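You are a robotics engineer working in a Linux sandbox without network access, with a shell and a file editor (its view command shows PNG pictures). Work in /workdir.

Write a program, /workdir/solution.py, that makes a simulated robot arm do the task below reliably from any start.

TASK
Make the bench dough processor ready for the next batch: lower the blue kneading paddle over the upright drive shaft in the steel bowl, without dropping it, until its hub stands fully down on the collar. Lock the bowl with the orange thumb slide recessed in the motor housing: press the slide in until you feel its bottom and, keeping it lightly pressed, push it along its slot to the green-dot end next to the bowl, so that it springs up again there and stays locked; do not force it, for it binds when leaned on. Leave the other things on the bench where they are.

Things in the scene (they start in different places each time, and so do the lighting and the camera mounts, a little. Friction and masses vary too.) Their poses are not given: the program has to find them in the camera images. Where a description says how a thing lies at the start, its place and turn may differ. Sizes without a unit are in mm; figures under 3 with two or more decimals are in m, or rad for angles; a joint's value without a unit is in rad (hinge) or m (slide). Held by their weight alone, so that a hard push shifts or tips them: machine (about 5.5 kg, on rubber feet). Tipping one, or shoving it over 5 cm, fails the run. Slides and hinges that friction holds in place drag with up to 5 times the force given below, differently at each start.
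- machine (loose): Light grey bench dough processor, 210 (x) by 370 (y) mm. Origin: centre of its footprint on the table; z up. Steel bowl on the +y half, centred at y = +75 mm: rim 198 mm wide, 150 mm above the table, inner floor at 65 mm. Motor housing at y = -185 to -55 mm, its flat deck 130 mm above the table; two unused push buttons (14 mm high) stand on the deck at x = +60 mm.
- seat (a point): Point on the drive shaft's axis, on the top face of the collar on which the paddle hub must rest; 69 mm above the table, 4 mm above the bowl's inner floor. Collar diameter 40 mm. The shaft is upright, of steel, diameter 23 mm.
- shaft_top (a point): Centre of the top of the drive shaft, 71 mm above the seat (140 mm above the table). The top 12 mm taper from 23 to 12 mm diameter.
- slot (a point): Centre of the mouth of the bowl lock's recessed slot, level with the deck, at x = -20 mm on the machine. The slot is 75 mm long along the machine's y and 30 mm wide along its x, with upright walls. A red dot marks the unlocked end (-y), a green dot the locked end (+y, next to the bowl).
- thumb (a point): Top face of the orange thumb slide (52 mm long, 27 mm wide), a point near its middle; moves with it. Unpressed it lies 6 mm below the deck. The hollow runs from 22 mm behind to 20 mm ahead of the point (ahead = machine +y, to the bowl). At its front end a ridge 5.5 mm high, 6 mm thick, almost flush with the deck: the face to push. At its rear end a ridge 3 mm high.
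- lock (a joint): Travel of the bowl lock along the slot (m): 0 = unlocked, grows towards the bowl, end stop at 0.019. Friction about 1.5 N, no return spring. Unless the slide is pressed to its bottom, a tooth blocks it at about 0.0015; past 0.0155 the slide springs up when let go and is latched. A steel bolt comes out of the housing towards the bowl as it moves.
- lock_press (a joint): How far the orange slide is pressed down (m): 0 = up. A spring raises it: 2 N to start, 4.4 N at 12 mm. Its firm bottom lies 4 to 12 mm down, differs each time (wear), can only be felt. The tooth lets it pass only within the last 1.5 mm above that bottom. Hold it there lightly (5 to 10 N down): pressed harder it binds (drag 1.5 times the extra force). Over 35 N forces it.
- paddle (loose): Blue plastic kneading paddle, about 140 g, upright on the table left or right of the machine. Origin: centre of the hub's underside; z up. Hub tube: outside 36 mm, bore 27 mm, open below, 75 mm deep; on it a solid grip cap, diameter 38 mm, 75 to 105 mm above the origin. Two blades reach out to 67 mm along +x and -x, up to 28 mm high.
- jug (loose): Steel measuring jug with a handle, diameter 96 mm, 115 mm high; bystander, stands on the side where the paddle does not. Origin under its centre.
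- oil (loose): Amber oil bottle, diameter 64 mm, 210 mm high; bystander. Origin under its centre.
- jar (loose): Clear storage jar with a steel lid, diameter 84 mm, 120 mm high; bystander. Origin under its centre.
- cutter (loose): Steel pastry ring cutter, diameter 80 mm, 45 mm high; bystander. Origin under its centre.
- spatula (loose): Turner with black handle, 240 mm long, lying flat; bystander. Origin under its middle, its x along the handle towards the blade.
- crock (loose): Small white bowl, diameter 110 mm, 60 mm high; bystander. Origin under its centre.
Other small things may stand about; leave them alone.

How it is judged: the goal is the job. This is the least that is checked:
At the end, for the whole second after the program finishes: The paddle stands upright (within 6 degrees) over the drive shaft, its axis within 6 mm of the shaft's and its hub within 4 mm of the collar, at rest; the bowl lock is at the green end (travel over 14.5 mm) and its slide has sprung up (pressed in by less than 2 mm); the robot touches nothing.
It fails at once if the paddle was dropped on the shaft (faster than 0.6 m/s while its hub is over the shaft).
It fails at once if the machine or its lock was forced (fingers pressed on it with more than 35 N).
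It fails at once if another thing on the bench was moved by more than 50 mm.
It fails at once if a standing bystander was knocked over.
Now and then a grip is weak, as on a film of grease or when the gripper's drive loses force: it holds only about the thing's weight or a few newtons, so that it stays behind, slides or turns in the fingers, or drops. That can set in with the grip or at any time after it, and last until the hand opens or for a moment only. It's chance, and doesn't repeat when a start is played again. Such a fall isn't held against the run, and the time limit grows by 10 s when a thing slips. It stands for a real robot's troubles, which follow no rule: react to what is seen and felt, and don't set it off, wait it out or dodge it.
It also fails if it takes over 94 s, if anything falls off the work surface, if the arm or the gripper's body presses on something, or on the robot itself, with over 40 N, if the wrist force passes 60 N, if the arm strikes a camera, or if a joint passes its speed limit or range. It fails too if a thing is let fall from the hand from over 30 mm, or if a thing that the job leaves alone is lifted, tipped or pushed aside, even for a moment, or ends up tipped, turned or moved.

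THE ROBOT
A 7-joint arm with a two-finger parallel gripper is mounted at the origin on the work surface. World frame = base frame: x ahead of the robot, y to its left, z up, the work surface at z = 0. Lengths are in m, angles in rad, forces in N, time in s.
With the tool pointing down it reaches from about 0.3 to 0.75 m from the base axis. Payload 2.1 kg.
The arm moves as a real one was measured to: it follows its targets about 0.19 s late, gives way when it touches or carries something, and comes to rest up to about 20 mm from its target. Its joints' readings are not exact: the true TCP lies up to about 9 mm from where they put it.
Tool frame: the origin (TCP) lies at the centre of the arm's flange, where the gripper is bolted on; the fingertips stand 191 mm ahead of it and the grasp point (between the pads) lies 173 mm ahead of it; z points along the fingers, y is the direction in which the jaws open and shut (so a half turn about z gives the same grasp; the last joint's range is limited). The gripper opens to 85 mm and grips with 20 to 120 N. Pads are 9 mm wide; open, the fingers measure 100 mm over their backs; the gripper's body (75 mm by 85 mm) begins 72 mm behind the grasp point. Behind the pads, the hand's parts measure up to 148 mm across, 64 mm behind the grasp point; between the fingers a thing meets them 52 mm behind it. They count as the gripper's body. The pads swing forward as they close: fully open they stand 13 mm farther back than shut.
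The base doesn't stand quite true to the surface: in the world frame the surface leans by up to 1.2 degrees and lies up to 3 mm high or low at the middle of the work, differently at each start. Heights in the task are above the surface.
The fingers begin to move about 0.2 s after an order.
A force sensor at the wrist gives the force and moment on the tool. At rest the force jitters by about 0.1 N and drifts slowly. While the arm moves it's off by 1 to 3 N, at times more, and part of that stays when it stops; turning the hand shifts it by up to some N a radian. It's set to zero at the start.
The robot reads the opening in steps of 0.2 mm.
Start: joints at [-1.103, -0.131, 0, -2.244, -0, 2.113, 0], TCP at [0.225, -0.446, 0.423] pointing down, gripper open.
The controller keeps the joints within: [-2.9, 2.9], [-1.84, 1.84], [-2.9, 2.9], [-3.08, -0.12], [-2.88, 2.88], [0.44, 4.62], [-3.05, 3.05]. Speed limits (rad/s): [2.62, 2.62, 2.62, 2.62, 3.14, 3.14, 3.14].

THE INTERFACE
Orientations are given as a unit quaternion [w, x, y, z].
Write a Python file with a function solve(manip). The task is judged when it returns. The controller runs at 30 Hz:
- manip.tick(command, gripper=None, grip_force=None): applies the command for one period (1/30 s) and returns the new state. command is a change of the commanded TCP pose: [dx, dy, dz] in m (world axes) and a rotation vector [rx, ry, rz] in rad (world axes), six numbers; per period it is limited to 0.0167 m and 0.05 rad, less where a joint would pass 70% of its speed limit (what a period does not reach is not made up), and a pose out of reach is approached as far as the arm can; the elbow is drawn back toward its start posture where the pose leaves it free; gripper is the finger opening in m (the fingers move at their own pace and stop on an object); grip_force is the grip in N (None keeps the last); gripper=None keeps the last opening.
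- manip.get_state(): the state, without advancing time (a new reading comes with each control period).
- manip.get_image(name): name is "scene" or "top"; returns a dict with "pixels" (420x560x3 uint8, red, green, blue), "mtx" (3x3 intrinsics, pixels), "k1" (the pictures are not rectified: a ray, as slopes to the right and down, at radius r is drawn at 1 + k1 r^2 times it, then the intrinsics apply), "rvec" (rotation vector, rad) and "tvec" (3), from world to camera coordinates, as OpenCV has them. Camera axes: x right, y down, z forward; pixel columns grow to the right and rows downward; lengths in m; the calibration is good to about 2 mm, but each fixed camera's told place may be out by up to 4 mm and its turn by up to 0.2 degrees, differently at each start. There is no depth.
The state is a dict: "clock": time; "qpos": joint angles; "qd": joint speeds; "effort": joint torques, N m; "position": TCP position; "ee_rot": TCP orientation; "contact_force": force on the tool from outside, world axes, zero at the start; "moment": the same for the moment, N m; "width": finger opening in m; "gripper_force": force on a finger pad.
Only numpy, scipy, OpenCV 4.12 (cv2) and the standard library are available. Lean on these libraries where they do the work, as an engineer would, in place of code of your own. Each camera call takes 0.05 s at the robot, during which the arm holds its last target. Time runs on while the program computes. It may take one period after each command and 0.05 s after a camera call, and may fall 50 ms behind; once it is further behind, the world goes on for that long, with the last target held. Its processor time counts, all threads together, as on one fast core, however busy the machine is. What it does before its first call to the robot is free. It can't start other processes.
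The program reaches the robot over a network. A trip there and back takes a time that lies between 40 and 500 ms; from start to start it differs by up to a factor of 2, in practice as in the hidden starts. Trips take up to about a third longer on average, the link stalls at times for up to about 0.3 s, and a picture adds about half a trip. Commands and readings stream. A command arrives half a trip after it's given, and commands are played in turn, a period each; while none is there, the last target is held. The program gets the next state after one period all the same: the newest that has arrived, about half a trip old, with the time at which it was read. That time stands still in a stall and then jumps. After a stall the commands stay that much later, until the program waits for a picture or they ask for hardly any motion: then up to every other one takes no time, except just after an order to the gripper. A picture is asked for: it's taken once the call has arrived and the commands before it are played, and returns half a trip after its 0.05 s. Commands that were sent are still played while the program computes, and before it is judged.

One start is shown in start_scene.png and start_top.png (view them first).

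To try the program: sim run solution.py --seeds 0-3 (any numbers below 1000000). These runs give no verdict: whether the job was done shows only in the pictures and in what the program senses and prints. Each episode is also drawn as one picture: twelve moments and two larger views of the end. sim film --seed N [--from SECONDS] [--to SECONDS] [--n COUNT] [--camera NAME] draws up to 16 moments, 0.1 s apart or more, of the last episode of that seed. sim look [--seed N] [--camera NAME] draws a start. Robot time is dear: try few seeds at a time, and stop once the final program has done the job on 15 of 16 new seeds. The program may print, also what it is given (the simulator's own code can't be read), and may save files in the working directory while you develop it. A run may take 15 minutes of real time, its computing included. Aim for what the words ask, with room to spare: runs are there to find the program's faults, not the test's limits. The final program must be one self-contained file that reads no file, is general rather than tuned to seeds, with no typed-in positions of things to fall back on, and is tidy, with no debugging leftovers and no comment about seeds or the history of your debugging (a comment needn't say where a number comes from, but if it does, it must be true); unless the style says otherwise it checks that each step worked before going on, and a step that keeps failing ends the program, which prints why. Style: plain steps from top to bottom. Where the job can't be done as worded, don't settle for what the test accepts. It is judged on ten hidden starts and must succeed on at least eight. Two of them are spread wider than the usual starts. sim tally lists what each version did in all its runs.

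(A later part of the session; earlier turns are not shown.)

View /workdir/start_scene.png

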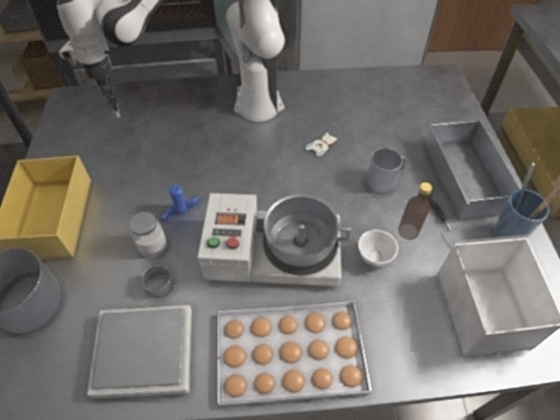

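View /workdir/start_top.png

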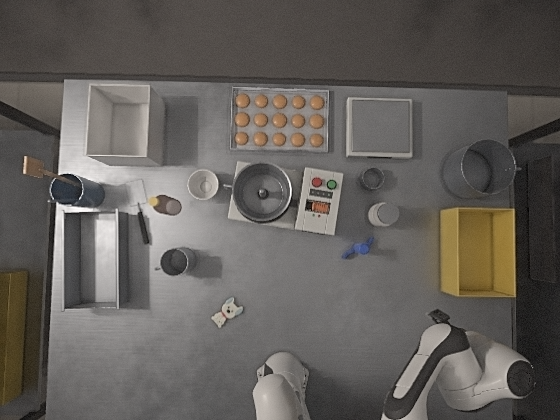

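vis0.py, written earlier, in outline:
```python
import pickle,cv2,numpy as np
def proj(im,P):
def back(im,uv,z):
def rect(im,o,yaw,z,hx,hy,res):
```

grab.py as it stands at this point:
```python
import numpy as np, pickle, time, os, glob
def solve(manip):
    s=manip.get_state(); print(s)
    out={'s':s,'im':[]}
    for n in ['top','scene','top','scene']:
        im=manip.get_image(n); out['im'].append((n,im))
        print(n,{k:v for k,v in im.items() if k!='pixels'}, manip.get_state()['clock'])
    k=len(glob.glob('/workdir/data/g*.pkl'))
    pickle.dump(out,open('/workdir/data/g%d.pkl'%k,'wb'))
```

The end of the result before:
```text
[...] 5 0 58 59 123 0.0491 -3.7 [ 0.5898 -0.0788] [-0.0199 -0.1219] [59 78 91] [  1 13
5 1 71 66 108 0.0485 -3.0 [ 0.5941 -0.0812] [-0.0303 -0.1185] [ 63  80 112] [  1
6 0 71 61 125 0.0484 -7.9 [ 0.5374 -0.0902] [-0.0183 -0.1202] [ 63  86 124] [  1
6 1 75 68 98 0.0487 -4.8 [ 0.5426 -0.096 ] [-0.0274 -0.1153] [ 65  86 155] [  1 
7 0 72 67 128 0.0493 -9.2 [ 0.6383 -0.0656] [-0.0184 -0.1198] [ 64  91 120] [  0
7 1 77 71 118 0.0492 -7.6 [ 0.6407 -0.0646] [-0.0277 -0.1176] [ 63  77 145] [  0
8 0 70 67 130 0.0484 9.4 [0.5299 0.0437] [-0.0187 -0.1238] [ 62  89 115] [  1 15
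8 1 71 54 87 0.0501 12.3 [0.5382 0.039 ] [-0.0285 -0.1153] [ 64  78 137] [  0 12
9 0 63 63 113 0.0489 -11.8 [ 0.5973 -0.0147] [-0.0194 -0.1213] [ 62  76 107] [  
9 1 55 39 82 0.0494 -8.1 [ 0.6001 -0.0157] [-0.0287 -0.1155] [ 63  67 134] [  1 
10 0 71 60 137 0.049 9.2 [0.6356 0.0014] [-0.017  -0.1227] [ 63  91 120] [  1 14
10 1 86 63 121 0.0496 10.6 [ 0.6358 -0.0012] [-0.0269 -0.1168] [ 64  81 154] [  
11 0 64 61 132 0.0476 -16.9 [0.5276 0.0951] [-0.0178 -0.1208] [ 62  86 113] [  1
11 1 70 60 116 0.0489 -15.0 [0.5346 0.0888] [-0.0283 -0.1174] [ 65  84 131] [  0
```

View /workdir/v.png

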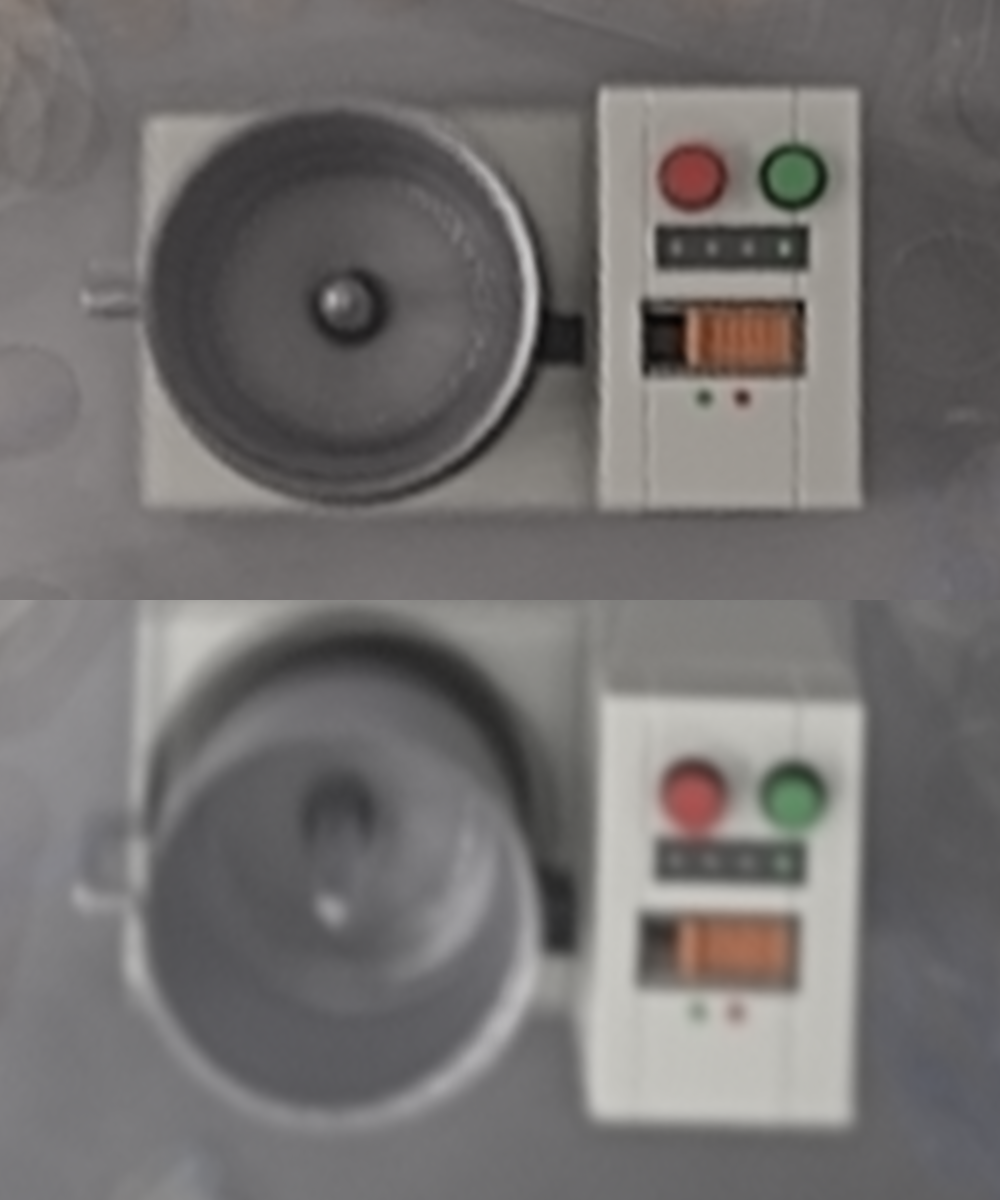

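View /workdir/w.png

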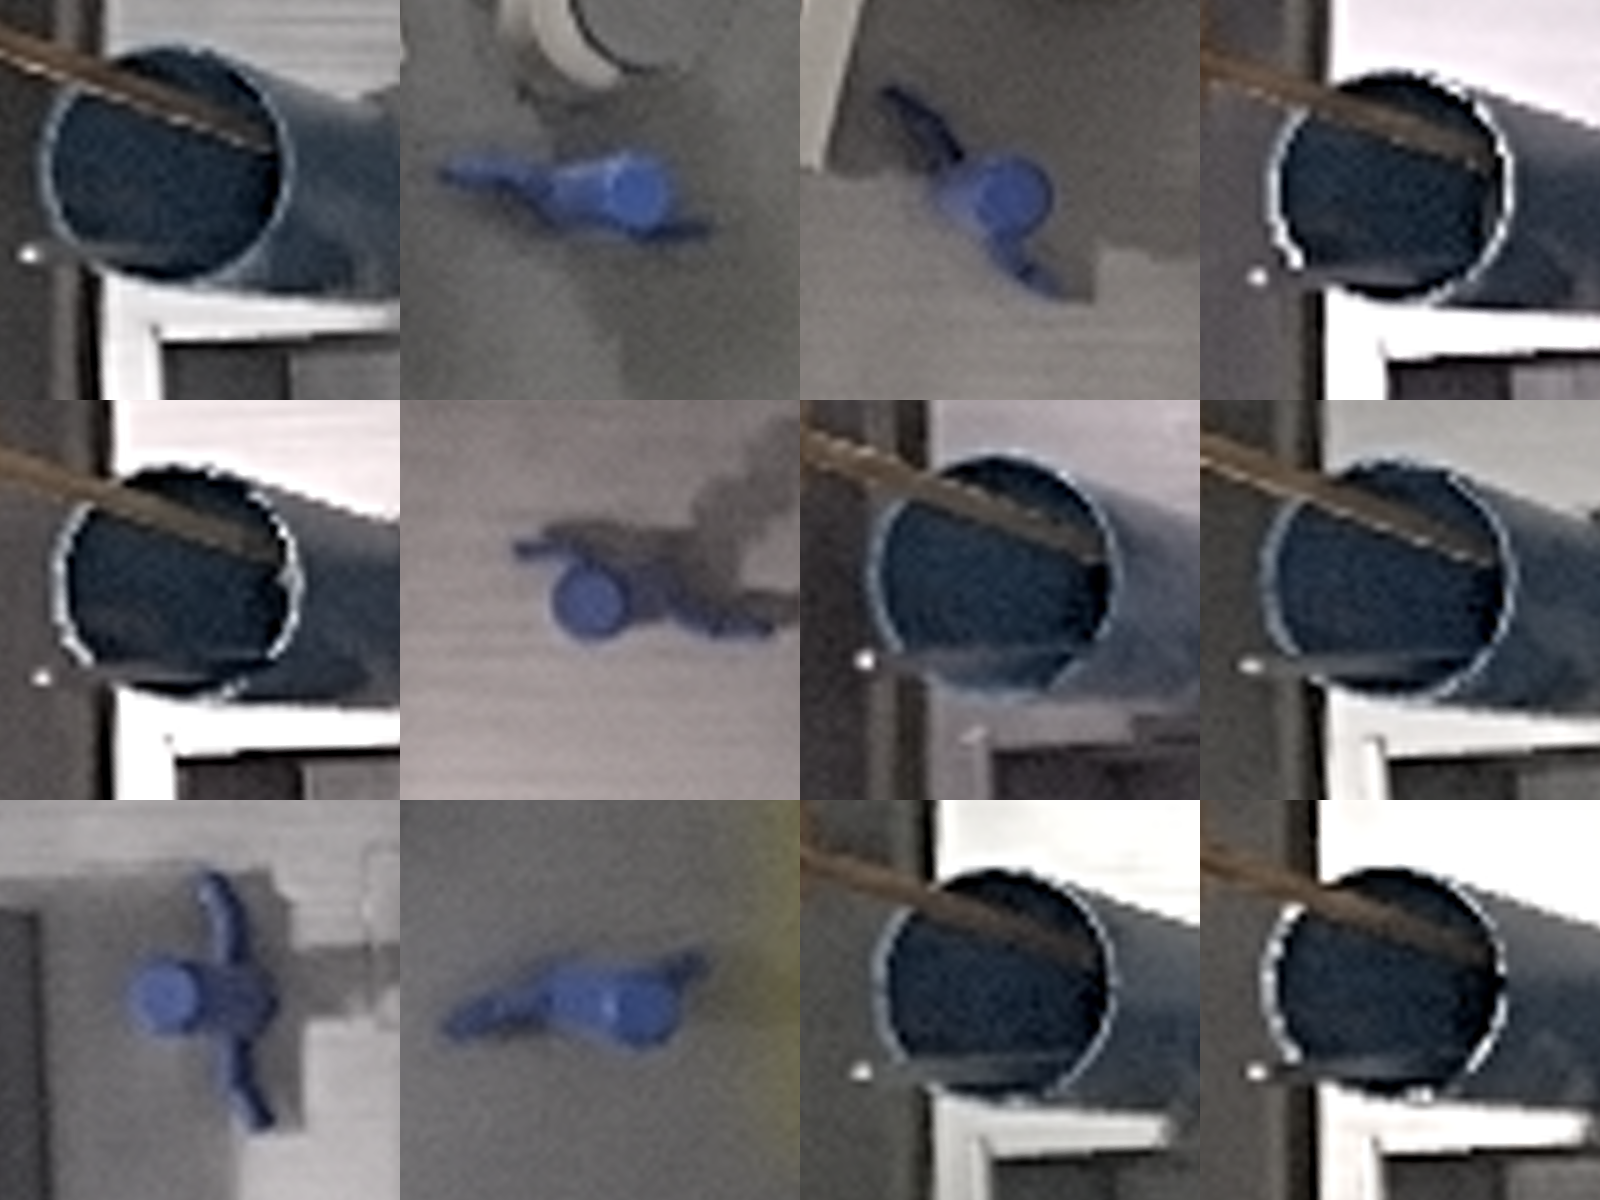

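```bash
cd /workdir; cat > t1.py <<'E'
from vis0 import *
rows=[]
for k in (0,1):
  A=[];B=[];C=[]
  for i in [0,1,2,3,5,6,7,8,10,11]:
    d=pickle.load(open('data/g%d.pkl'%i,'rb'));p=d['im'][k][1]['pixels'];f=p.astype(np.float32)
    f=f*(np.median(f[150:300,130:430].mean(2))/np.median(f[150:300,130:430].reshape(-1,3),0))
    bl=f[...,2]-np.maximum(f[...,0],f[...,1])
    bs=sorted(blobs(cv2.GaussianBlur(bl,(0,0),1)>22),key=lambda b:-b[0]);u,v=bs[0][1].astype(int);print(k,i,[(b[0],b[1].round()) for b in bs],np.percentile(bl[v-4:v+4,u-4:u+4],[50,90]))
    sl=np.s_[v-24:v+24,u-24:u+24]
    A.append(p[sl]);B.append(np.repeat(np.clip(bl[sl]*3+20,0,255)[...,None],3,2));C.append(np.repeat(np.clip(bl[sl]/(f[sl][...,2]+10)*500+20,0,255)[...,None],3,2))
  rows+=[np.hstack(A),np.hstack(B),np.hstack(C)]
cv2.imwrite('v.png',cv2.resize(np.vstack(rows).astype(np.uint8),None,fx=4,fy=4,interpolation=cv2.INTER_NEAREST)[...,::-1])
E
python3 t1.py
```

View /workdir/v.png

```text
0 0 [(np.int32(231), array([377., 263.]))] [41.68844986 48.28456116]
0 1 [(np.int32(237), array([381., 227.]))] [40.17082977 52.4355751 ]
0 2 [(np.int32(158), array([375., 247.]))] [45.08341599 50.34489212]
0 3 [(np.int32(280), array([401., 259.]))] [41.29216385 44.14161148]
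0 5 [(np.int32(101), array([177., 264.]))] [36.93713379 41.11041641]
0 6 [(np.int32(186), array([200., 239.]))] [43.2365036 56.2817688]
0 7 [(np.int32(283), array([371., 245.]))] [49.58728027 57.47716675]
0 8 [(np.int32(205), array([153., 222.]))] [33.02548599 45.95521011]
0 10 [(np.int32(121), array([207., 227.])), (np.int32(13), array([223., 223.]))] [44.21893692 51.0857811 ]
0 11 [(np.int32(231), array([205., 284.]))] [43.26060486 61.01012268]
1 0 [(np.int32(360), array([166., 185.]))] [37.99073792 44.13333054]
1 1 [(np.int32(490), array([154., 214.])), (np.int32(9), array([541., 196.]))] [55.91962814 61.01148605]
1 2 [(np.int32(338), array([172., 192.]))] [39.11818123 47.84454346]
1 3 [(np.int32(571), array([138., 197.]))] [42.61419678 49.86612625]
1 5 [(np.int32(67), array([382., 169.]))] [28.51376343 35.33669434]
1 6 [(np.int32(533), array([368., 195.]))] [46.07579803 58.6223114 ]
1 7 [(np.int32(423), array([176., 200.]))] [39.16552353 49.10343552]
1 8 [(np.int32(357), array([435., 213.]))] [24.34249878 25.38233185]
1 10 [(np.int32(500), array([357., 213.]))] [36.12068939 42.94828033]
1 11 [(np.int32(430), array([353., 145.]))] [47.73731232 51.91358109]
```

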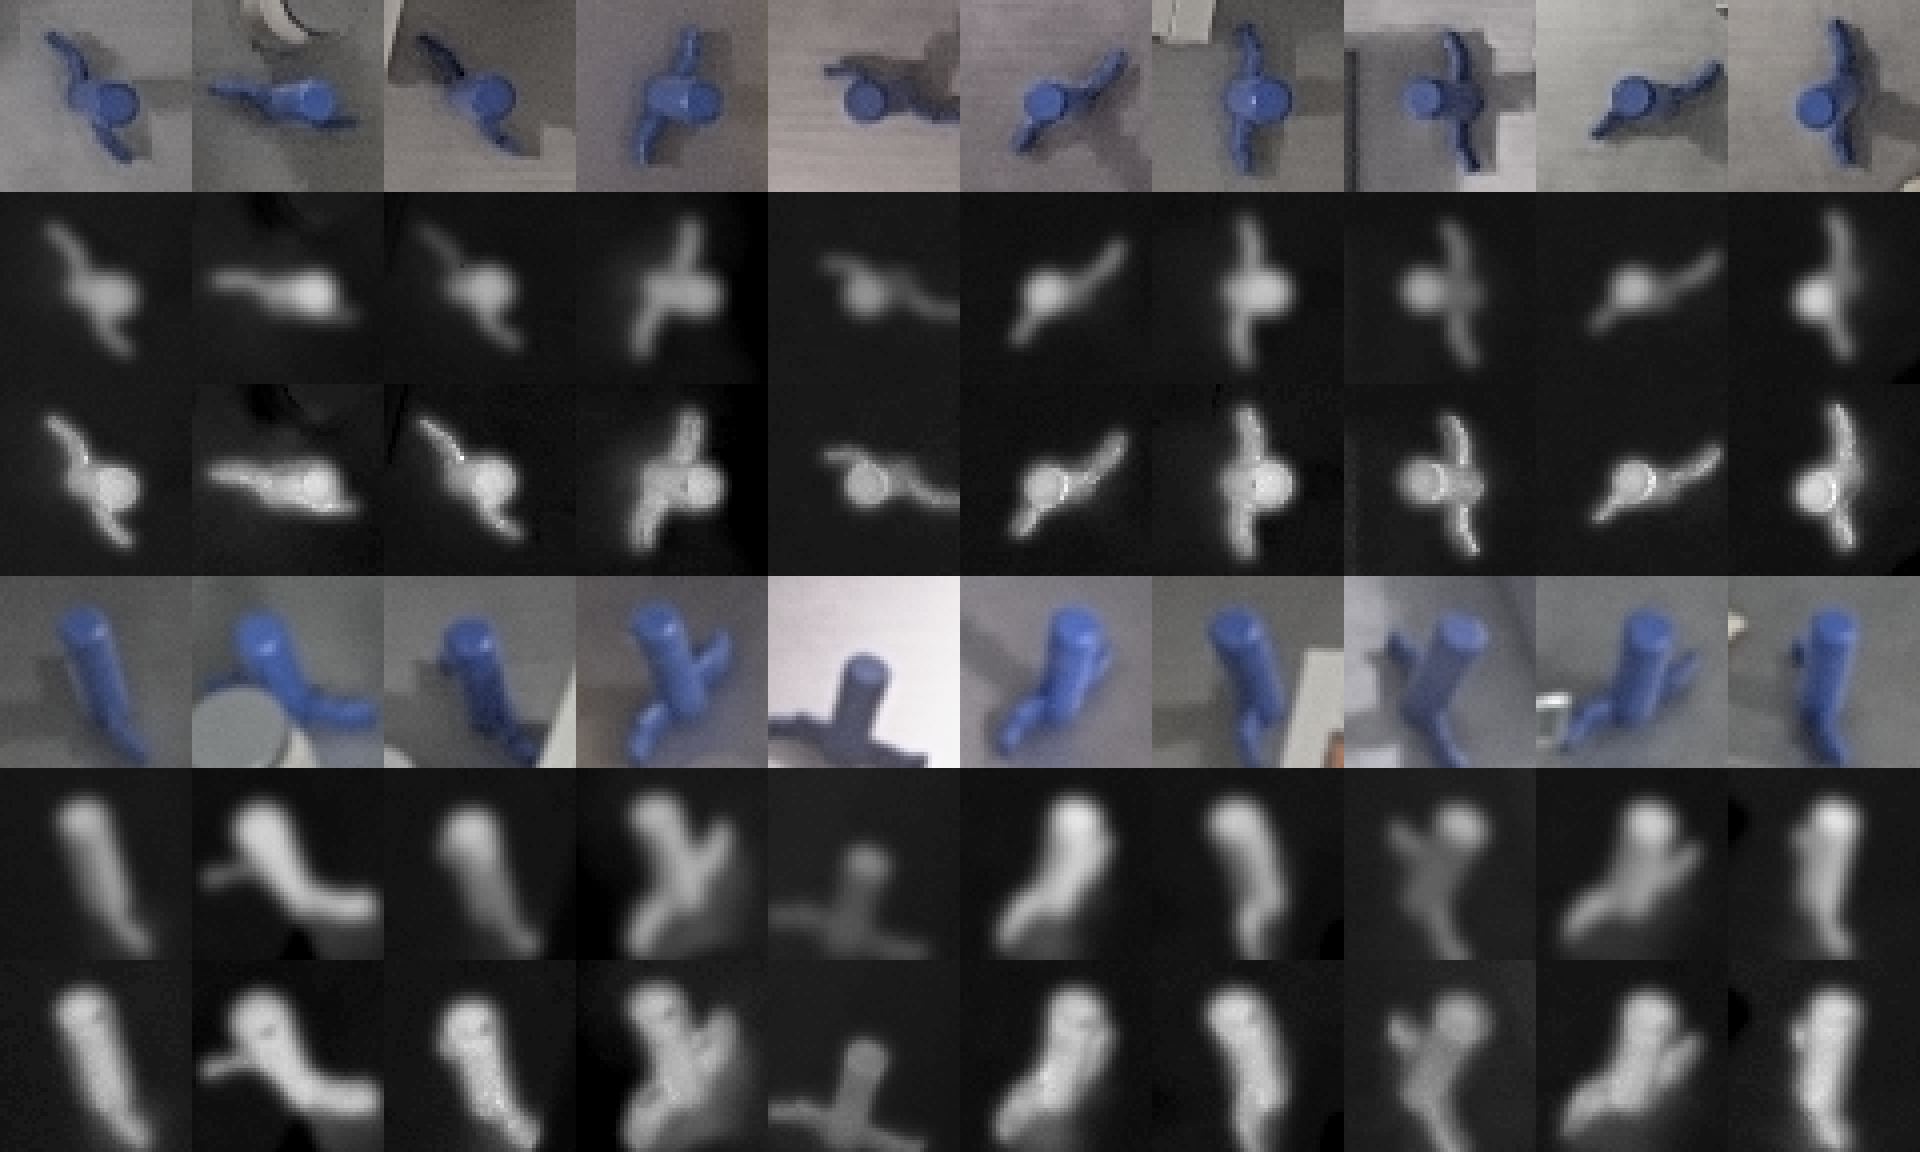

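```bash
cd /workdir; cat > vis.py <<'E'
import cv2
import numpy as np
from scipy.ndimage import gaussian_filter1d, map_coordinates
from scipy.optimize import approx_fprime, least_squares
from scipy.spatial.transform import Rotation

cv2.setNumThreads(1)

class Failure(Exception):
    """A step that cannot be completed."""

def turn(rotvec):
    return cv2.Rodrigues(np.asarray(rotvec, float))[0]

def yawed(angle):
    return turn([0, 0, angle])

def ring(radius, z, start=0.0, stop=2 * np.pi, count=20):
    a = np.linspace(start, stop, count, endpoint=False)
    return np.c_[radius * np.cos(a), radius * np.sin(a), np.full(count, z)]

class Camera:
    def __init__(self, shot, error=np.zeros(6)):
        told = turn(shot["rvec"])
        self.mtx, self.k1 = np.array(shot["mtx"]), shot["k1"]
        self.centre = -told.T @ shot["tvec"] + error[:3]
        self.rot = told @ turn(error[3:])

    def project(self, points):
        p = (points - self.centre) @ self.rot.T
        slope = p[..., :2] / p[..., 2:]
        slope = slope * (1 + self.k1 * (slope ** 2).sum(-1, keepdims=True))
        return slope @ self.mtx[:2, :2].T + self.mtx[:2, 2]

    def at_height(self, pixel, z):
        slope = cv2.undistortPoints(np.array([[pixel]], float), self.mtx, np.array([self.k1, 0, 0, 0]))
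        ray = self.rot.T @ np.append(slope, 1)
        return self.centre + ray * (z - self.centre[2]) / ray[2]

def balanced(shot):
    rgb = shot["pixels"].astype(np.float32)
    h, w = rgb.shape[:2]
    grey = np.median(rgb[h // 3:3 * h // 4:3, w // 4:3 * w // 4:3].reshape(-1, 3), 0)
    return rgb * (grey.mean() / grey)

def blueness(shot):
    rgb = balanced(shot)
    return rgb[..., 2] - np.maximum(rgb[..., 0], rgb[..., 1])

def blobs(mask, least):
    _, _, stats, centres = cv2.connectedComponentsWithStats(mask.astype(np.uint8))
    return [c for s, c in zip(stats[1:], centres[1:]) if s[cv2.CC_STAT_AREA] >= least]

def hue_mask(shot, low, high, saturation):
    rgb = cv2.GaussianBlur(balanced(shot), (0, 0), 0.7)
    hue, sat, value = cv2.split(cv2.cvtColor(rgb, cv2.COLOR_RGB2HSV))
    return ((hue - low) % 360 < high - low) & (sat > saturation) & (value > 35)

MARKS = np.array([[0.06, -0.151, 0.144], [0.06, -0.1, 0.144], [-0.02, -0.1235, 0.124]])
def rough_machine(shot):
    camera = Camera(shot)
    masks = hue_mask(shot, 95, 170, 0.16), hue_mask(shot, -20, 9, 0.3), hue_mask(shot, 10, 40, 0.35)
    green, red, orange = ([camera.at_height(c, mark[2])[:2] for c in blobs(mask, 20)] for mask, mark in zip(masks, MARKS))
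    model = MARKS[:, 0] + 1j * MARKS[:, 1]
    best = 0.012, None
    for g in green:
        for r in red:
            for o in orange:
                seen = np.array([g, r, o]) @ [1, 1j]
                yaw = np.angle(np.vdot(model - model.mean(), seen - seen.mean()))
                origin = seen - model * np.exp(1j * yaw)
                if origin.std() < best[0]:
                    best = origin.std(), np.array([origin.mean().real, origin.mean().imag, yaw])
    return best[1]

def rect_edges(x, y, hx, hy, z, sign, step=0.008):
    out = []
    for n, half, length in (((1, 0), hx, hy), ((-1, 0), hx, hy), ((0, 1), hy, hx), ((0, -1), hy, hx)):
        n = np.array([*n, 0.0]); t = np.array([-n[1], n[0], 0])
        s = np.linspace(-1, 1, max(2, int(2 * length / step))) * (length - 0.007)
        out.append(np.c_[[x, y, z] + half * n + s[:, None] * t, np.tile(sign * n, (len(s), 1))])
    return out

def arc_edges(r, z, a, b, sign, count):
    p = ring(r, 0, a, b, count)
    return np.c_[p + [0, 0.075, z], sign * p / r]

def find_edges(grey, camera, points, brighter, reach):
    at = camera.project(points)
    along = camera.project(points + 1e-3 * np.cross(brighter, [0, 0, 1])) - at
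    normal = along[:, ::-1] * [1, -1] / np.linalg.norm(along, axis=1, keepdims=True)
    normal *= np.sign(((camera.project(points + 1e-3 * brighter) - at) * normal).sum(1, keepdims=True))
    steps = np.arange(-reach - 1, reach + 1.01, 0.1)
    line = at[:, None] + steps[:, None] * normal[:, None]
    slope = gaussian_filter1d(map_coordinates(grey, [line[..., 1], line[..., 0]], order=1, mode="nearest"), 6, order=1, mode="nearest")[:, 10:-10] * 10
    peak = slope.argmax(1)
    good = (slope.max(1) > 4) & (peak > 0) & (peak < slope.shape[1] - 1)
    return good, at + steps[10 + peak, None] * normal, normal

BL = np.array([0.017,0.,0.042,0.0, 0.066,0.010, 0.004, 0.003,0.026,0.003,0.022])
def paddle_parts(BL=BL):
    parts = [np.r_[ring(0.018, 0), ring(0.018, 0.075)], np.r_[ring(0.019, 0.075), ring(0.019, 0.105)]]
    for side in (1, -1):
        for k in (0,1):
            a,b=BL[2*k:2*k+2],BL[2*k+2:2*k+4]; n=np.array([a[1]-b[1],b[0]-a[0]]); n*=BL[6]/np.linalg.norm(n)
            parts.append(np.array([[*(side*(p+s*n)),z] for p in (a,b) for s in (1,-1) for z in BL[7+2*k:9+2*k]]))
    return parts
PARTS=paddle_parts()

class PaddleView:
    def __init__(self, blue, camera, middle, half=32):
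        self.camera = camera
        self.corner = np.clip(np.round(camera.project(middle)).astype(int) - half, 0, np.array(blue.shape[::-1]) - 2 * half)
        self.size = 2 * half
        self.blue = blue[self.corner[1]:self.corner[1] + self.size, self.corner[0]:self.corner[0] + self.size].ravel()
        self.u, self.v = (g.ravel() for g in np.meshgrid(*[np.linspace(-1, 1, self.size)] * 2))
        self.weight = np.ones(self.size ** 2)
        self.blur=1.5; self.parts=PARTS

    def draw(self, shapes):
        canvas = np.zeros((4 * self.size,) * 2, np.uint8)
        for shape in shapes:
            corners = ((self.camera.project(shape) - self.corner) * 4 + 1.5) * 16
            cv2.fillConvexPoly(canvas, cv2.convexHull(corners.round().astype(np.int32)), 255, shift=4)
        small = cv2.resize(canvas, (self.size,) * 2, interpolation=cv2.INTER_AREA).astype(np.float32) / 255
        return cv2.GaussianBlur(small, (0, 0), self.blur).ravel()

    def misfit(self, origin, rot):
        body = self.draw([origin + part @ rot.T for part in self.parts])
        cap = self.draw([origin + ring(0.019, 0.105) @ rot.T])
        basis = np.c_[body, cap, body * self.u, body * self.v, np.ones_like(body), self.u, self.v] * self.weight[:, None]
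        seen = self.blue * self.weight
        self.gains = np.linalg.solve(basis.T @ basis + 1e-3 * np.eye(7), basis.T @ seen)
        return seen - basis @ self.gains

def refine(residual, start, steps):
    steps = np.asarray(steps, float)
    scaled = lambda p: residual(start + p * steps)
    fit = least_squares(scaled, np.zeros(len(steps)), lambda p: approx_fprime(p, scaled, 1.0), loss="soft_l1", f_scale=4, max_nfev=12, ftol=1e-3, x_scale=5)
    return start + fit.x * steps, fit.cost
E
cat > t2.py <<'E'
from vis import *
import pickle,time
V=[]
for i in range(12):
    d=pickle.load(open('data/g%d.pkl'%i,'rb'))
    for k in (0,1):
        shot=d['im'][k][1];cam=Camera(shot);bl=blueness(shot);t=time.time()
        if k==0:
            _,_,_,c=cv2.minMaxLoc(cv2.GaussianBlur(bl,(0,0),3));p=cam.at_height(c,.09)
            v=PaddleView(bl,cam,p*[1,1,.5]);f=lambda q:v.misfit(np.r_[q[:2],0],yawed(q[2]))
            q=min((np.r_[p[:2],a] for a in np.arange(0,np.pi,.26)),key=lambda q:(f(q)**2).sum())
        else:
            v=PaddleView(bl,cam,p*[1,1,.5])
        q,c=refine(f,q,[.001,.001,.03]);r=f(q);print(i,k,q.round(4),round(c),r.std().round(2),v.gains.round(0),round(time.time()-t,3));V.append([v,q])
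b=np.r_[BL,1.5,1.5]
for it in range(4):
    def g(b):
        o=[]
        for j,(v,q) in enumerate(V):
            v.parts=paddle_parts(b[:11]);v.blur=b[11+j%2];o.append(v.misfit(np.r_[q[:2],0],yawed(q[2])))
        return np.concatenate(o)
    free=[1,2,3,4,5,6,7,8,9,10,11,12]
    def g2(x):
        bb=b.copy();bb[free]=x;return g(bb)
    x,c=refine(g2,b[free],[.0005]*10+[.05]*2);b[free]=x;g(b);print(b.round(4),c)
    for e in V:
        v=e[0];e[1],_=refine(lambda q:v.misfit(np.r_[q[:2],0],yawed(q[2])),e[1],[.001,.001,.03])
R=[np.vstack([v.blue.reshape(64,64)*3+20,v.misfit(np.r_[q[:2],0],yawed(q[2])).reshape(64,64)*6+128]) for v,q in V]
for j in range(12):print(j,V[2*j][1].round(4),(V[2*j+1][1]-V[2*j][1]).round(4))
cv2.imwrite('v.png',cv2.resize(np.clip(np.vstack([np.hstack(R[0::2]),np.hstack(R[1::2])]),0,255).astype(np.uint8),None,fx=2.5,fy=2.5))
E
OMP_NUM_THREADS=1 python3 t2.py
```

View /workdir/v.png

```text
0 0 [ 0.3956 -0.3237  0.4026] 2535 1.18 [ 36.  10. -15.   9.   1.  -1.   0.] 0.053
0 1 [ 0.3976 -0.3253  0.4388] 5626 1.86 [ 39.   9.  60. -24.   1.   1.   1.] 0.027
1 0 [ 0.5235 -0.3526  1.1859] 7152 2.08 [ 40.  19.   0. -70.  -0.  -1.   0.] 0.048
1 1 [ 0.5312 -0.3596  1.1827] 24009 4.53 [ 60. -17.  60. -80.  -0.   2.   1.] 0.034
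2 0 [ 0.4439 -0.2759  0.5386] 10668 4.54 [ 29.  20. -11.  25.  -0.   1.   2.] 0.035
2 1 [ 0.4452 -0.2757  0.5376] 15647 4.04 [ 33.  11.  36. -33.  -0.  -2.  -1.] 0.026
3 0 [ 0.4068 -0.4185  2.5977] 27042 4.49 [45.  2.  6. -4. -3. -8.  1.] 0.042
3 1 [ 0.397  -0.4218  2.5986] 33554 5.37 [46. 13. 17. 14.  0.  6. -1.] 0.041
4 0 [ 0.4924 -0.3368  3.1443] 4558 1.62 [ 36.  12. -18.  -2.   0.  -2.   0.] 0.058
4 1 [ 0.498  -0.3321  3.1305] 14752 3.37 [41. 11. 12.  0.  0.  2.  2.] 0.023
5 0 [0.3989 0.3506 1.0844] 2342 1.18 [21. 13. -6. 18.  2.  0.  0.] 0.037
5 1 [0.3912 0.349  1.0814] 2410 1.15 [16. 10.  2. -3.  3. -2. -0.] 0.035
6 0 [0.4671 0.2962 2.1841] 3226 1.42 [ 36.  14. -14. -24.   0.   0.   0.] 0.049
6 1 [0.4658 0.2938 2.1734] 19190 3.96 [53. 15. 15. 11.  2. -1.  2.] 0.028
7 0 [ 0.4628 -0.2821  3.0054] 4767 1.69 [ 46.  11. -15.   1.   0.  -1.   0.] 0.053
7 1 [ 0.4654 -0.279   2.9787] 48234 9.36 [42. 26. 62. 13. -3. -5. -4.] 0.022
8 0 [0.5203 0.476  0.0497] 3815 1.6 [28. 14.  5. -2.  1. -1.  1.] 0.039
8 1 [0.5297 0.4736 0.0598] 3996 1.53 [21. 21. -4.  3.  3.  1.  0.] 0.029
9 0 [ 0.3877 -0.427   1.7361] 30076 4.9 [41.  8. -1. -0. -3. -9.  2.] 0.063
9 1 [ 0.3917 -0.4253  1.7243] 31401 5.18 [ 38.  -0.   7. -18.  -0.   7.  -0.] 0.027
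10 0 [0.5256 0.2827 1.9653] 3624 1.55 [ 28.  17.   1. -18.   1.   0.   0.] 0.049
10 1 [0.5236 0.2814 1.9997] 14560 3.31 [39. 15.  5.  3.  1. -1.  1.] 0.025
11 0 [0.2879 0.3082 3.0993] 12138 3.22 [ 38.  15. -17.  -1.   0.  -1.  -2.] 0.034
11 1 [0.2956 0.3012 3.1182] 12138 3.13 [49.  9. 52. -5.  2.  1.  1.] 0.029
[ 1.7000e-02 -9.0000e-04  4.2000e-02 -1.0000e-03  6.4300e-02  1.0500e-02
  5.8000e-03  4.2000e-03  2.9800e-02  4.2000e-03  2.2800e-02  1.9343e+00
  2.2597e+00] 285243.0983726706
[ 1.7000e-02  3.0000e-04  4.1600e-02 -1.7000e-03  6.3800e-02  1.0300e-02
  6.2000e-03  5.2000e-03  3.0800e-02  5.2000e-03  2.4900e-02  1.9304e+00
  2.3146e+00] 275765.56630671286
[ 1.7000e-02  4.0000e-04  4.2100e-02 -1.8000e-03  6.3700e-02  1.0500e-02
  6.3000e-03  5.5000e-03  3.0800e-02  6.4000e-03  2.5200e-02  1.9378e+00
  2.3348e+00] 273813.21920054837
[ 1.7000e-02  3.0000e-04  4.1500e-02 -1.9000e-03  6.3700e-02  1.0100e-02
  6.4000e-03  6.7000e-03  3.1600e-02  6.5000e-03  2.6200e-02  1.9418e+00
  2.3395e+00] 273237.59316225577
0 [ 0.3955 -0.323   0.4155] [ 0.0027 -0.0038  0.0012]
1 [ 0.5232 -0.3516  1.2169] [ 0.0133 -0.0073  0.0014]
2 [ 0.4445 -0.2764  0.5414] [ 0.0012 -0.0003 -0.0333]
3 [ 0.4064 -0.418   2.5979] [-0.0083 -0.0031 -0.0001]
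4 [ 0.4923 -0.3356  3.1562] [0.0069 0.002  0.0531]
5 [0.4011 0.349  1.0977] [-0.0076 -0.001  -0.0195]
6 [0.4662 0.2948 2.1819] [ 0.0002 -0.0022  0.0243]
7 [ 0.4626 -0.2815  3.009 ] [0.0036 0.0009 0.0258]
8 [0.5204 0.4742 0.0584] [ 0.0108 -0.0009 -0.0026]
9 [ 0.3874 -0.4256  1.7304] [ 0.008   0.0015 -0.007 ]
10 [0.5237 0.2811 1.982 ] [0.0005 0.0005 0.0066]
11 [0.2879 0.3054 3.1085] [ 0.0087 -0.0058 -0.013 ]
```

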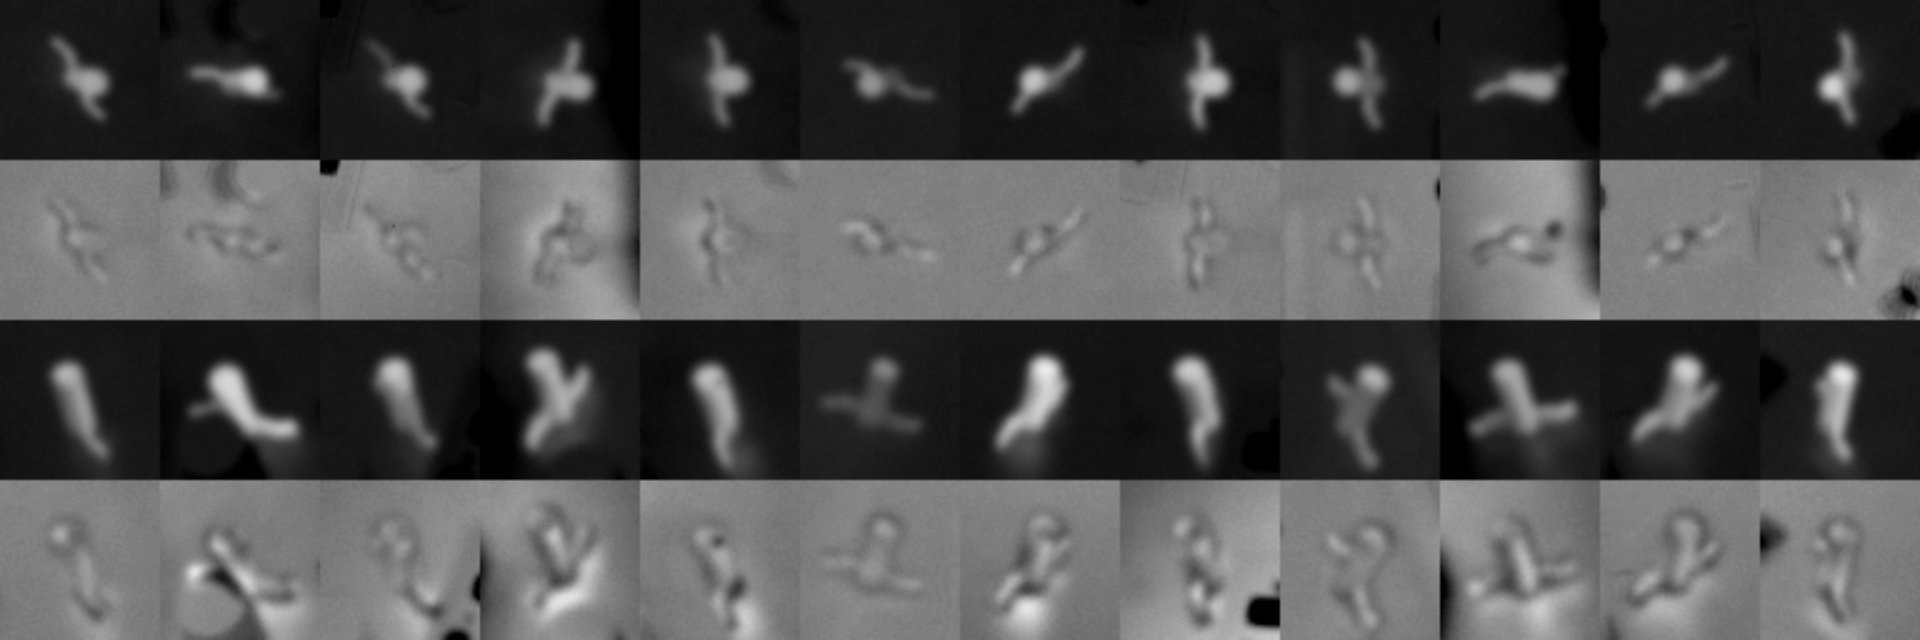

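```bash
cd /workdir; python3 - <<'E'
s=open('vis.py').read()
s=s.replace("return rgb[..., 2] - np.maximum(rgb[..., 0], rgb[..., 1])","return np.maximum(rgb[..., 2] - np.maximum(rgb[..., 0], rgb[..., 1]), -2)")
a=s.index("    def misfit");b=s.index("def refine")
s=s[:a]+'''    def detail(self,im):
        im=im.reshape(self.size,self.size).astype(np.float32)
        return (im-cv2.GaussianBlur(im,(0,0),3)).ravel()*self.weight
    def misfit(self, origin, rot):
        body = self.draw([origin + part @ rot.T for part in self.parts])
        cap = self.draw([origin + ring(0.019, 0.105) @ rot.T])
        basis = np.stack([self.detail(x) for x in (body, cap, body * self.u, body * self.v)],1)
        seen = self.detail(self.blue)
        self.gains = np.linalg.solve(basis.T @ basis + 1e-3 * np.eye(4), basis.T @ seen)
        return seen - basis @ self.gains

'''+s[b:].replace('f_scale=4','f_scale=1.5')
open('vis.py','w').write(s)
E
sed -i 's/\*6+128/*15+128/' t2.py; OMP_NUM_THREADS=1 python3 t2.py | tail -20
cat > t3.py <<'E'
from vis import *
import pickle,time
from vis0 import rect
G=dict(deck=[0,-.12,.105,.065],panel=[.025,-.121,.011,.038],frame=[-.02,-.116,.0185,.0405])
def model():
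    E=rect_edges(*G['deck'],.13,-1)+rect_edges(*G['panel'],.13,1)+rect_edges(*G['frame'],.13,1)
    return E
ex=[arc_edges(.095,.15,a,a+np.pi/2,1,12) for a in np.arange(4)*np.pi/2-np.pi/4]+[arc_edges(.02,.069,a,a+np.pi/2,1,4) for a in np.arange(4)*np.pi/2-np.pi/4]
def place(p,P): 
    R=turn([p[4],p[5],0])@yawed(p[2]);return P[:,:3]@R.T+[p[0],p[1],p[3]],P[:,3:]@R.T
res=[];acc={}
for i in range(12):
    d=pickle.load(open('data/g%d.pkl'%i,'rb'));shots=[d['im'][k][1] for k in (0,1)]
    p=np.r_[rough_machine(shots[0]),np.zeros(15)];greys=[cv2.cvtColor(s['pixels'],cv2.COLOR_RGB2GRAY).astype(np.float32) for s in shots]
    E=model();M=np.vstack(E)
    cams=lambda p:[Camera(s,p[6+6*k:12+6*k]) for k,s in enumerate(shots)]
    for reach in (5,3,2,1.5):
        obs=[find_edges(g,c,*place(p,M),reach) for g,c in zip(greys,cams(p))]
        def f(p):
            P=place(p,M)[0]
            return np.concatenate([((c.project(P)-at)*n).sum(1)[ok]/.5 for c,(ok,at,n) in zip(cams(p),obs)]+[p[3:]/np.r_[.003,.01,.01,([.002]*3+[.002]*3)*2]])
        p=least_squares(f,p,loss='soft_l1',x_scale=.002).x
    print(i,p[:6].round(4),(p[6:]*1e3).round(1),f(p)[:-15].std().round(2))
    row=[]
    for g,c in zip(greys,cams(p)):
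        for e in E+ex:
            P,N=place(p,e);ok,at,n=find_edges(g,c,P,N,2)
            sc=((c.project(P+1e-3*N)-c.project(P))*n).sum(1)
            r=(((at-c.project(P))*n).sum(1)/sc)[ok];row.append(np.median(r) if ok.sum()>1 else np.nan)
    res.append(row)
    for k,c in enumerate(cams(p)):
      for z in (.055,.15):
        Y,X=np.meshgrid(np.arange(.2,-.2,-.0005),np.arange(.125,-.125,-.0005));P=np.stack([X.ravel(),Y.ravel(),X.ravel()*0+z]*2,1)
        uv=c.project(place(p,P)[0]).reshape(*X.shape,2).astype(np.float32);acc.setdefault((k,z),[]).append(cv2.remap(shots[k]['pixels'],uv[...,0],uv[...,1],cv2.INTER_CUBIC))
res=np.array(res);np.set_printoptions(suppress=True,linewidth=200)
print(np.nanmean(res,0).reshape(2,-1,4).round(1));print(np.nanstd(res,0).reshape(2,-1,4).round(1))
cv2.imwrite('w.png',np.vstack([np.hstack([np.mean(acc[k,z],0) for z in (.055,.15)]) for k in (0,1)]).astype(np.uint8)[...,::-1])
E
OMP_NUM_THREADS=1 python3 t3.py
```

View /workdir/w.png

```text
  5.4000e-03  7.9000e-03  2.9500e-02  7.7000e-03  2.4200e-02  1.7917e+00
  2.1160e+00] 26116.717718478274
[ 1.7000e-02 -6.0000e-04  4.2000e-02 -7.0000e-04  6.4100e-02  9.9000e-03
  5.4000e-03  8.7000e-03  3.0100e-02  7.9000e-03  2.5500e-02  1.7884e+00
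  2.1137e+00] 25579.339983377264
[ 1.7000e-02 -6.0000e-04  4.2000e-02 -7.0000e-04  6.4100e-02  9.9000e-03
  5.4000e-03  8.7000e-03  3.0100e-02  7.9000e-03  2.5500e-02  1.7884e+00
  2.1137e+00] 25517.584511168105
0 [ 0.3956 -0.3237  0.4036] [ 0.0028 -0.0032  0.0271]
1 [ 0.5225 -0.3526  1.1929] [ 0.0131 -0.0061  0.0338]
2 [ 0.4446 -0.2769  0.5321] [ 0.0017 -0.0001  0.0352]
3 [ 0.4066 -0.4184  2.5889] [-0.0091 -0.004  -0.0006]
4 [ 0.4922 -0.3362  3.1486] [0.0055 0.0022 0.021 ]
5 [0.3981 0.3495 1.0985] [-0.0044 -0.0011 -0.0089]
6 [0.4681 0.2956 2.1725] [-0.0032 -0.0025  0.0067]
7 [ 0.4627 -0.2817  3.0082] [0.0025 0.0011 0.0195]
8 [0.5205 0.4747 0.0528] [ 0.0099 -0.0011 -0.0064]
9 [ 0.3885 -0.427   1.7367] [ 0.0052  0.0017 -0.0163]
10 [0.5272 0.282  1.9774] [-0.0043 -0.001  -0.0012]
11 [0.2882 0.3069 3.0987] [ 0.0082 -0.0069  0.0158]
0 [ 0.5636  0.07   -0.2894  0.0056  0.0013  0.0069] [ 1.5 -0.1  0.7  0.2  1.8 -0.5 -1.5  0.1 -4.3  0.1  0.4  0.5] 0.56
1 [ 0.6389 -0.0361  0.2664  0.0011  0.0017  0.0261] [ 2.4 -0.8 -0.1  1.1  2.6  0.5 -2.4  0.8 -0.3 -0.8 -0.9  0. ] 0.71
2 [ 0.602  -0.0286 -0.2455  0.0033  0.0073  0.0017] [-0.2  0.4 -0.2 -0.4 -0.1 -1.   0.2 -0.4 -0.8  0.6  0.7  0.6] 0.6
3 [ 0.5732  0.0834 -0.2527  0.0028 -0.0059  0.0129] [ 1.2 -0.   1.2  0.1  1.6 -0.1 -1.2  0.  -9.8 -0.2  0.8  0.1] 0.57
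4 [ 0.5215  0.0349  0.0507  0.0016  0.0035 -0.0133] [ 1.1  0.3  0.1 -0.4  1.3 -0.2 -1.1 -0.3 -0.7  0.5 -0.8 -0. ] 0.44
5 [ 0.5912 -0.0736 -0.0728  0.004  -0.0011  0.0158] [ 0.9 -0.3 -0.   0.4  1.1 -0.5 -0.9  0.3 -1.2 -0.4  0.3  0.7] 0.69
6 [ 0.5417 -0.087  -0.1253  0.001   0.0034  0.0058] [ 1.6 -0.6  1.   1.1  2.3 -0.2 -1.6  0.6 -1.8 -0.8 -0.1  0.7] 0.71
7 [ 0.6426 -0.0576 -0.1658  0.0065  0.0052 -0.005 ] [ 0.8  0.3 -2.  -0.6  0.5 -0.9 -0.8 -0.3  0.2  0.6 -1.1  0.6] 0.65
8 [ 0.5344  0.0478  0.1721  0.0025 -0.0023  0.0075] [ 2.3 -0.   0.   0.   3.9 -0.1 -2.3  0.  -0.9 -0.1 -0.7  0.1] 0.46
9 [ 0.6021 -0.0083 -0.2103  0.0025  0.0008  0.018 ] [ 1.7  0.4 -0.  -0.4  2.6 -0.5 -1.7 -0.4 -0.9  0.4 -0.4  0.1] 0.51
10 [ 0.6334  0.0059  0.1689  0.004  -0.0025  0.0082] [ 0.  -0.3 -0.6  0.3  0.   0.5 -0.   0.3 -0.5 -0.3  0.5 -0.2] 0.51
11 [ 5.334e-01  9.680e-02 -2.811e-01 -3.000e-04 -7.200e-03 -2.400e-03] [ 1.7 -0.8  2.9  1.2  2.4 -0.3 -1.7  0.8 -2.3 -1.3 -0.3  0.9] 0.56
[[[ 0.1 -0.1 -0.   0.2]
  [ 0.2  0.3  0.1  0.6]
  [ 1.4  1.2 -0.3  1.3]
  [-2.8 -1.5 -2.6 -2.4]
  [ 2.1  0.2 -0.5  1. ]]

 [[-0.3  0.1 -0.5 -0.1]
  [-0.6  0.3 -0.5 -0.1]
  [ 1.7  0.9 -0.9  0.8]
  [-1.2 -2.2 -5.6 -3.8]
  [ 1.8 -1.3 -0.3  1.8]]]
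[[[0.3 0.5 0.2 0.2]
  [0.4 0.2 0.4 0.4]
  [0.4 0.4 0.4 0.4]
  [0.9 1.4 1.3 0.4]
  [1.1 1.8 0.6 0.6]]

 [[0.5 0.3 0.3 0.1]
  [0.3 0.2 0.5 0.4]
  [0.4 0.9 0.5 0.4]
  [1.1 0.7 0.9 1.6]
  [0.8 0.3 1.8 0.7]]]
```

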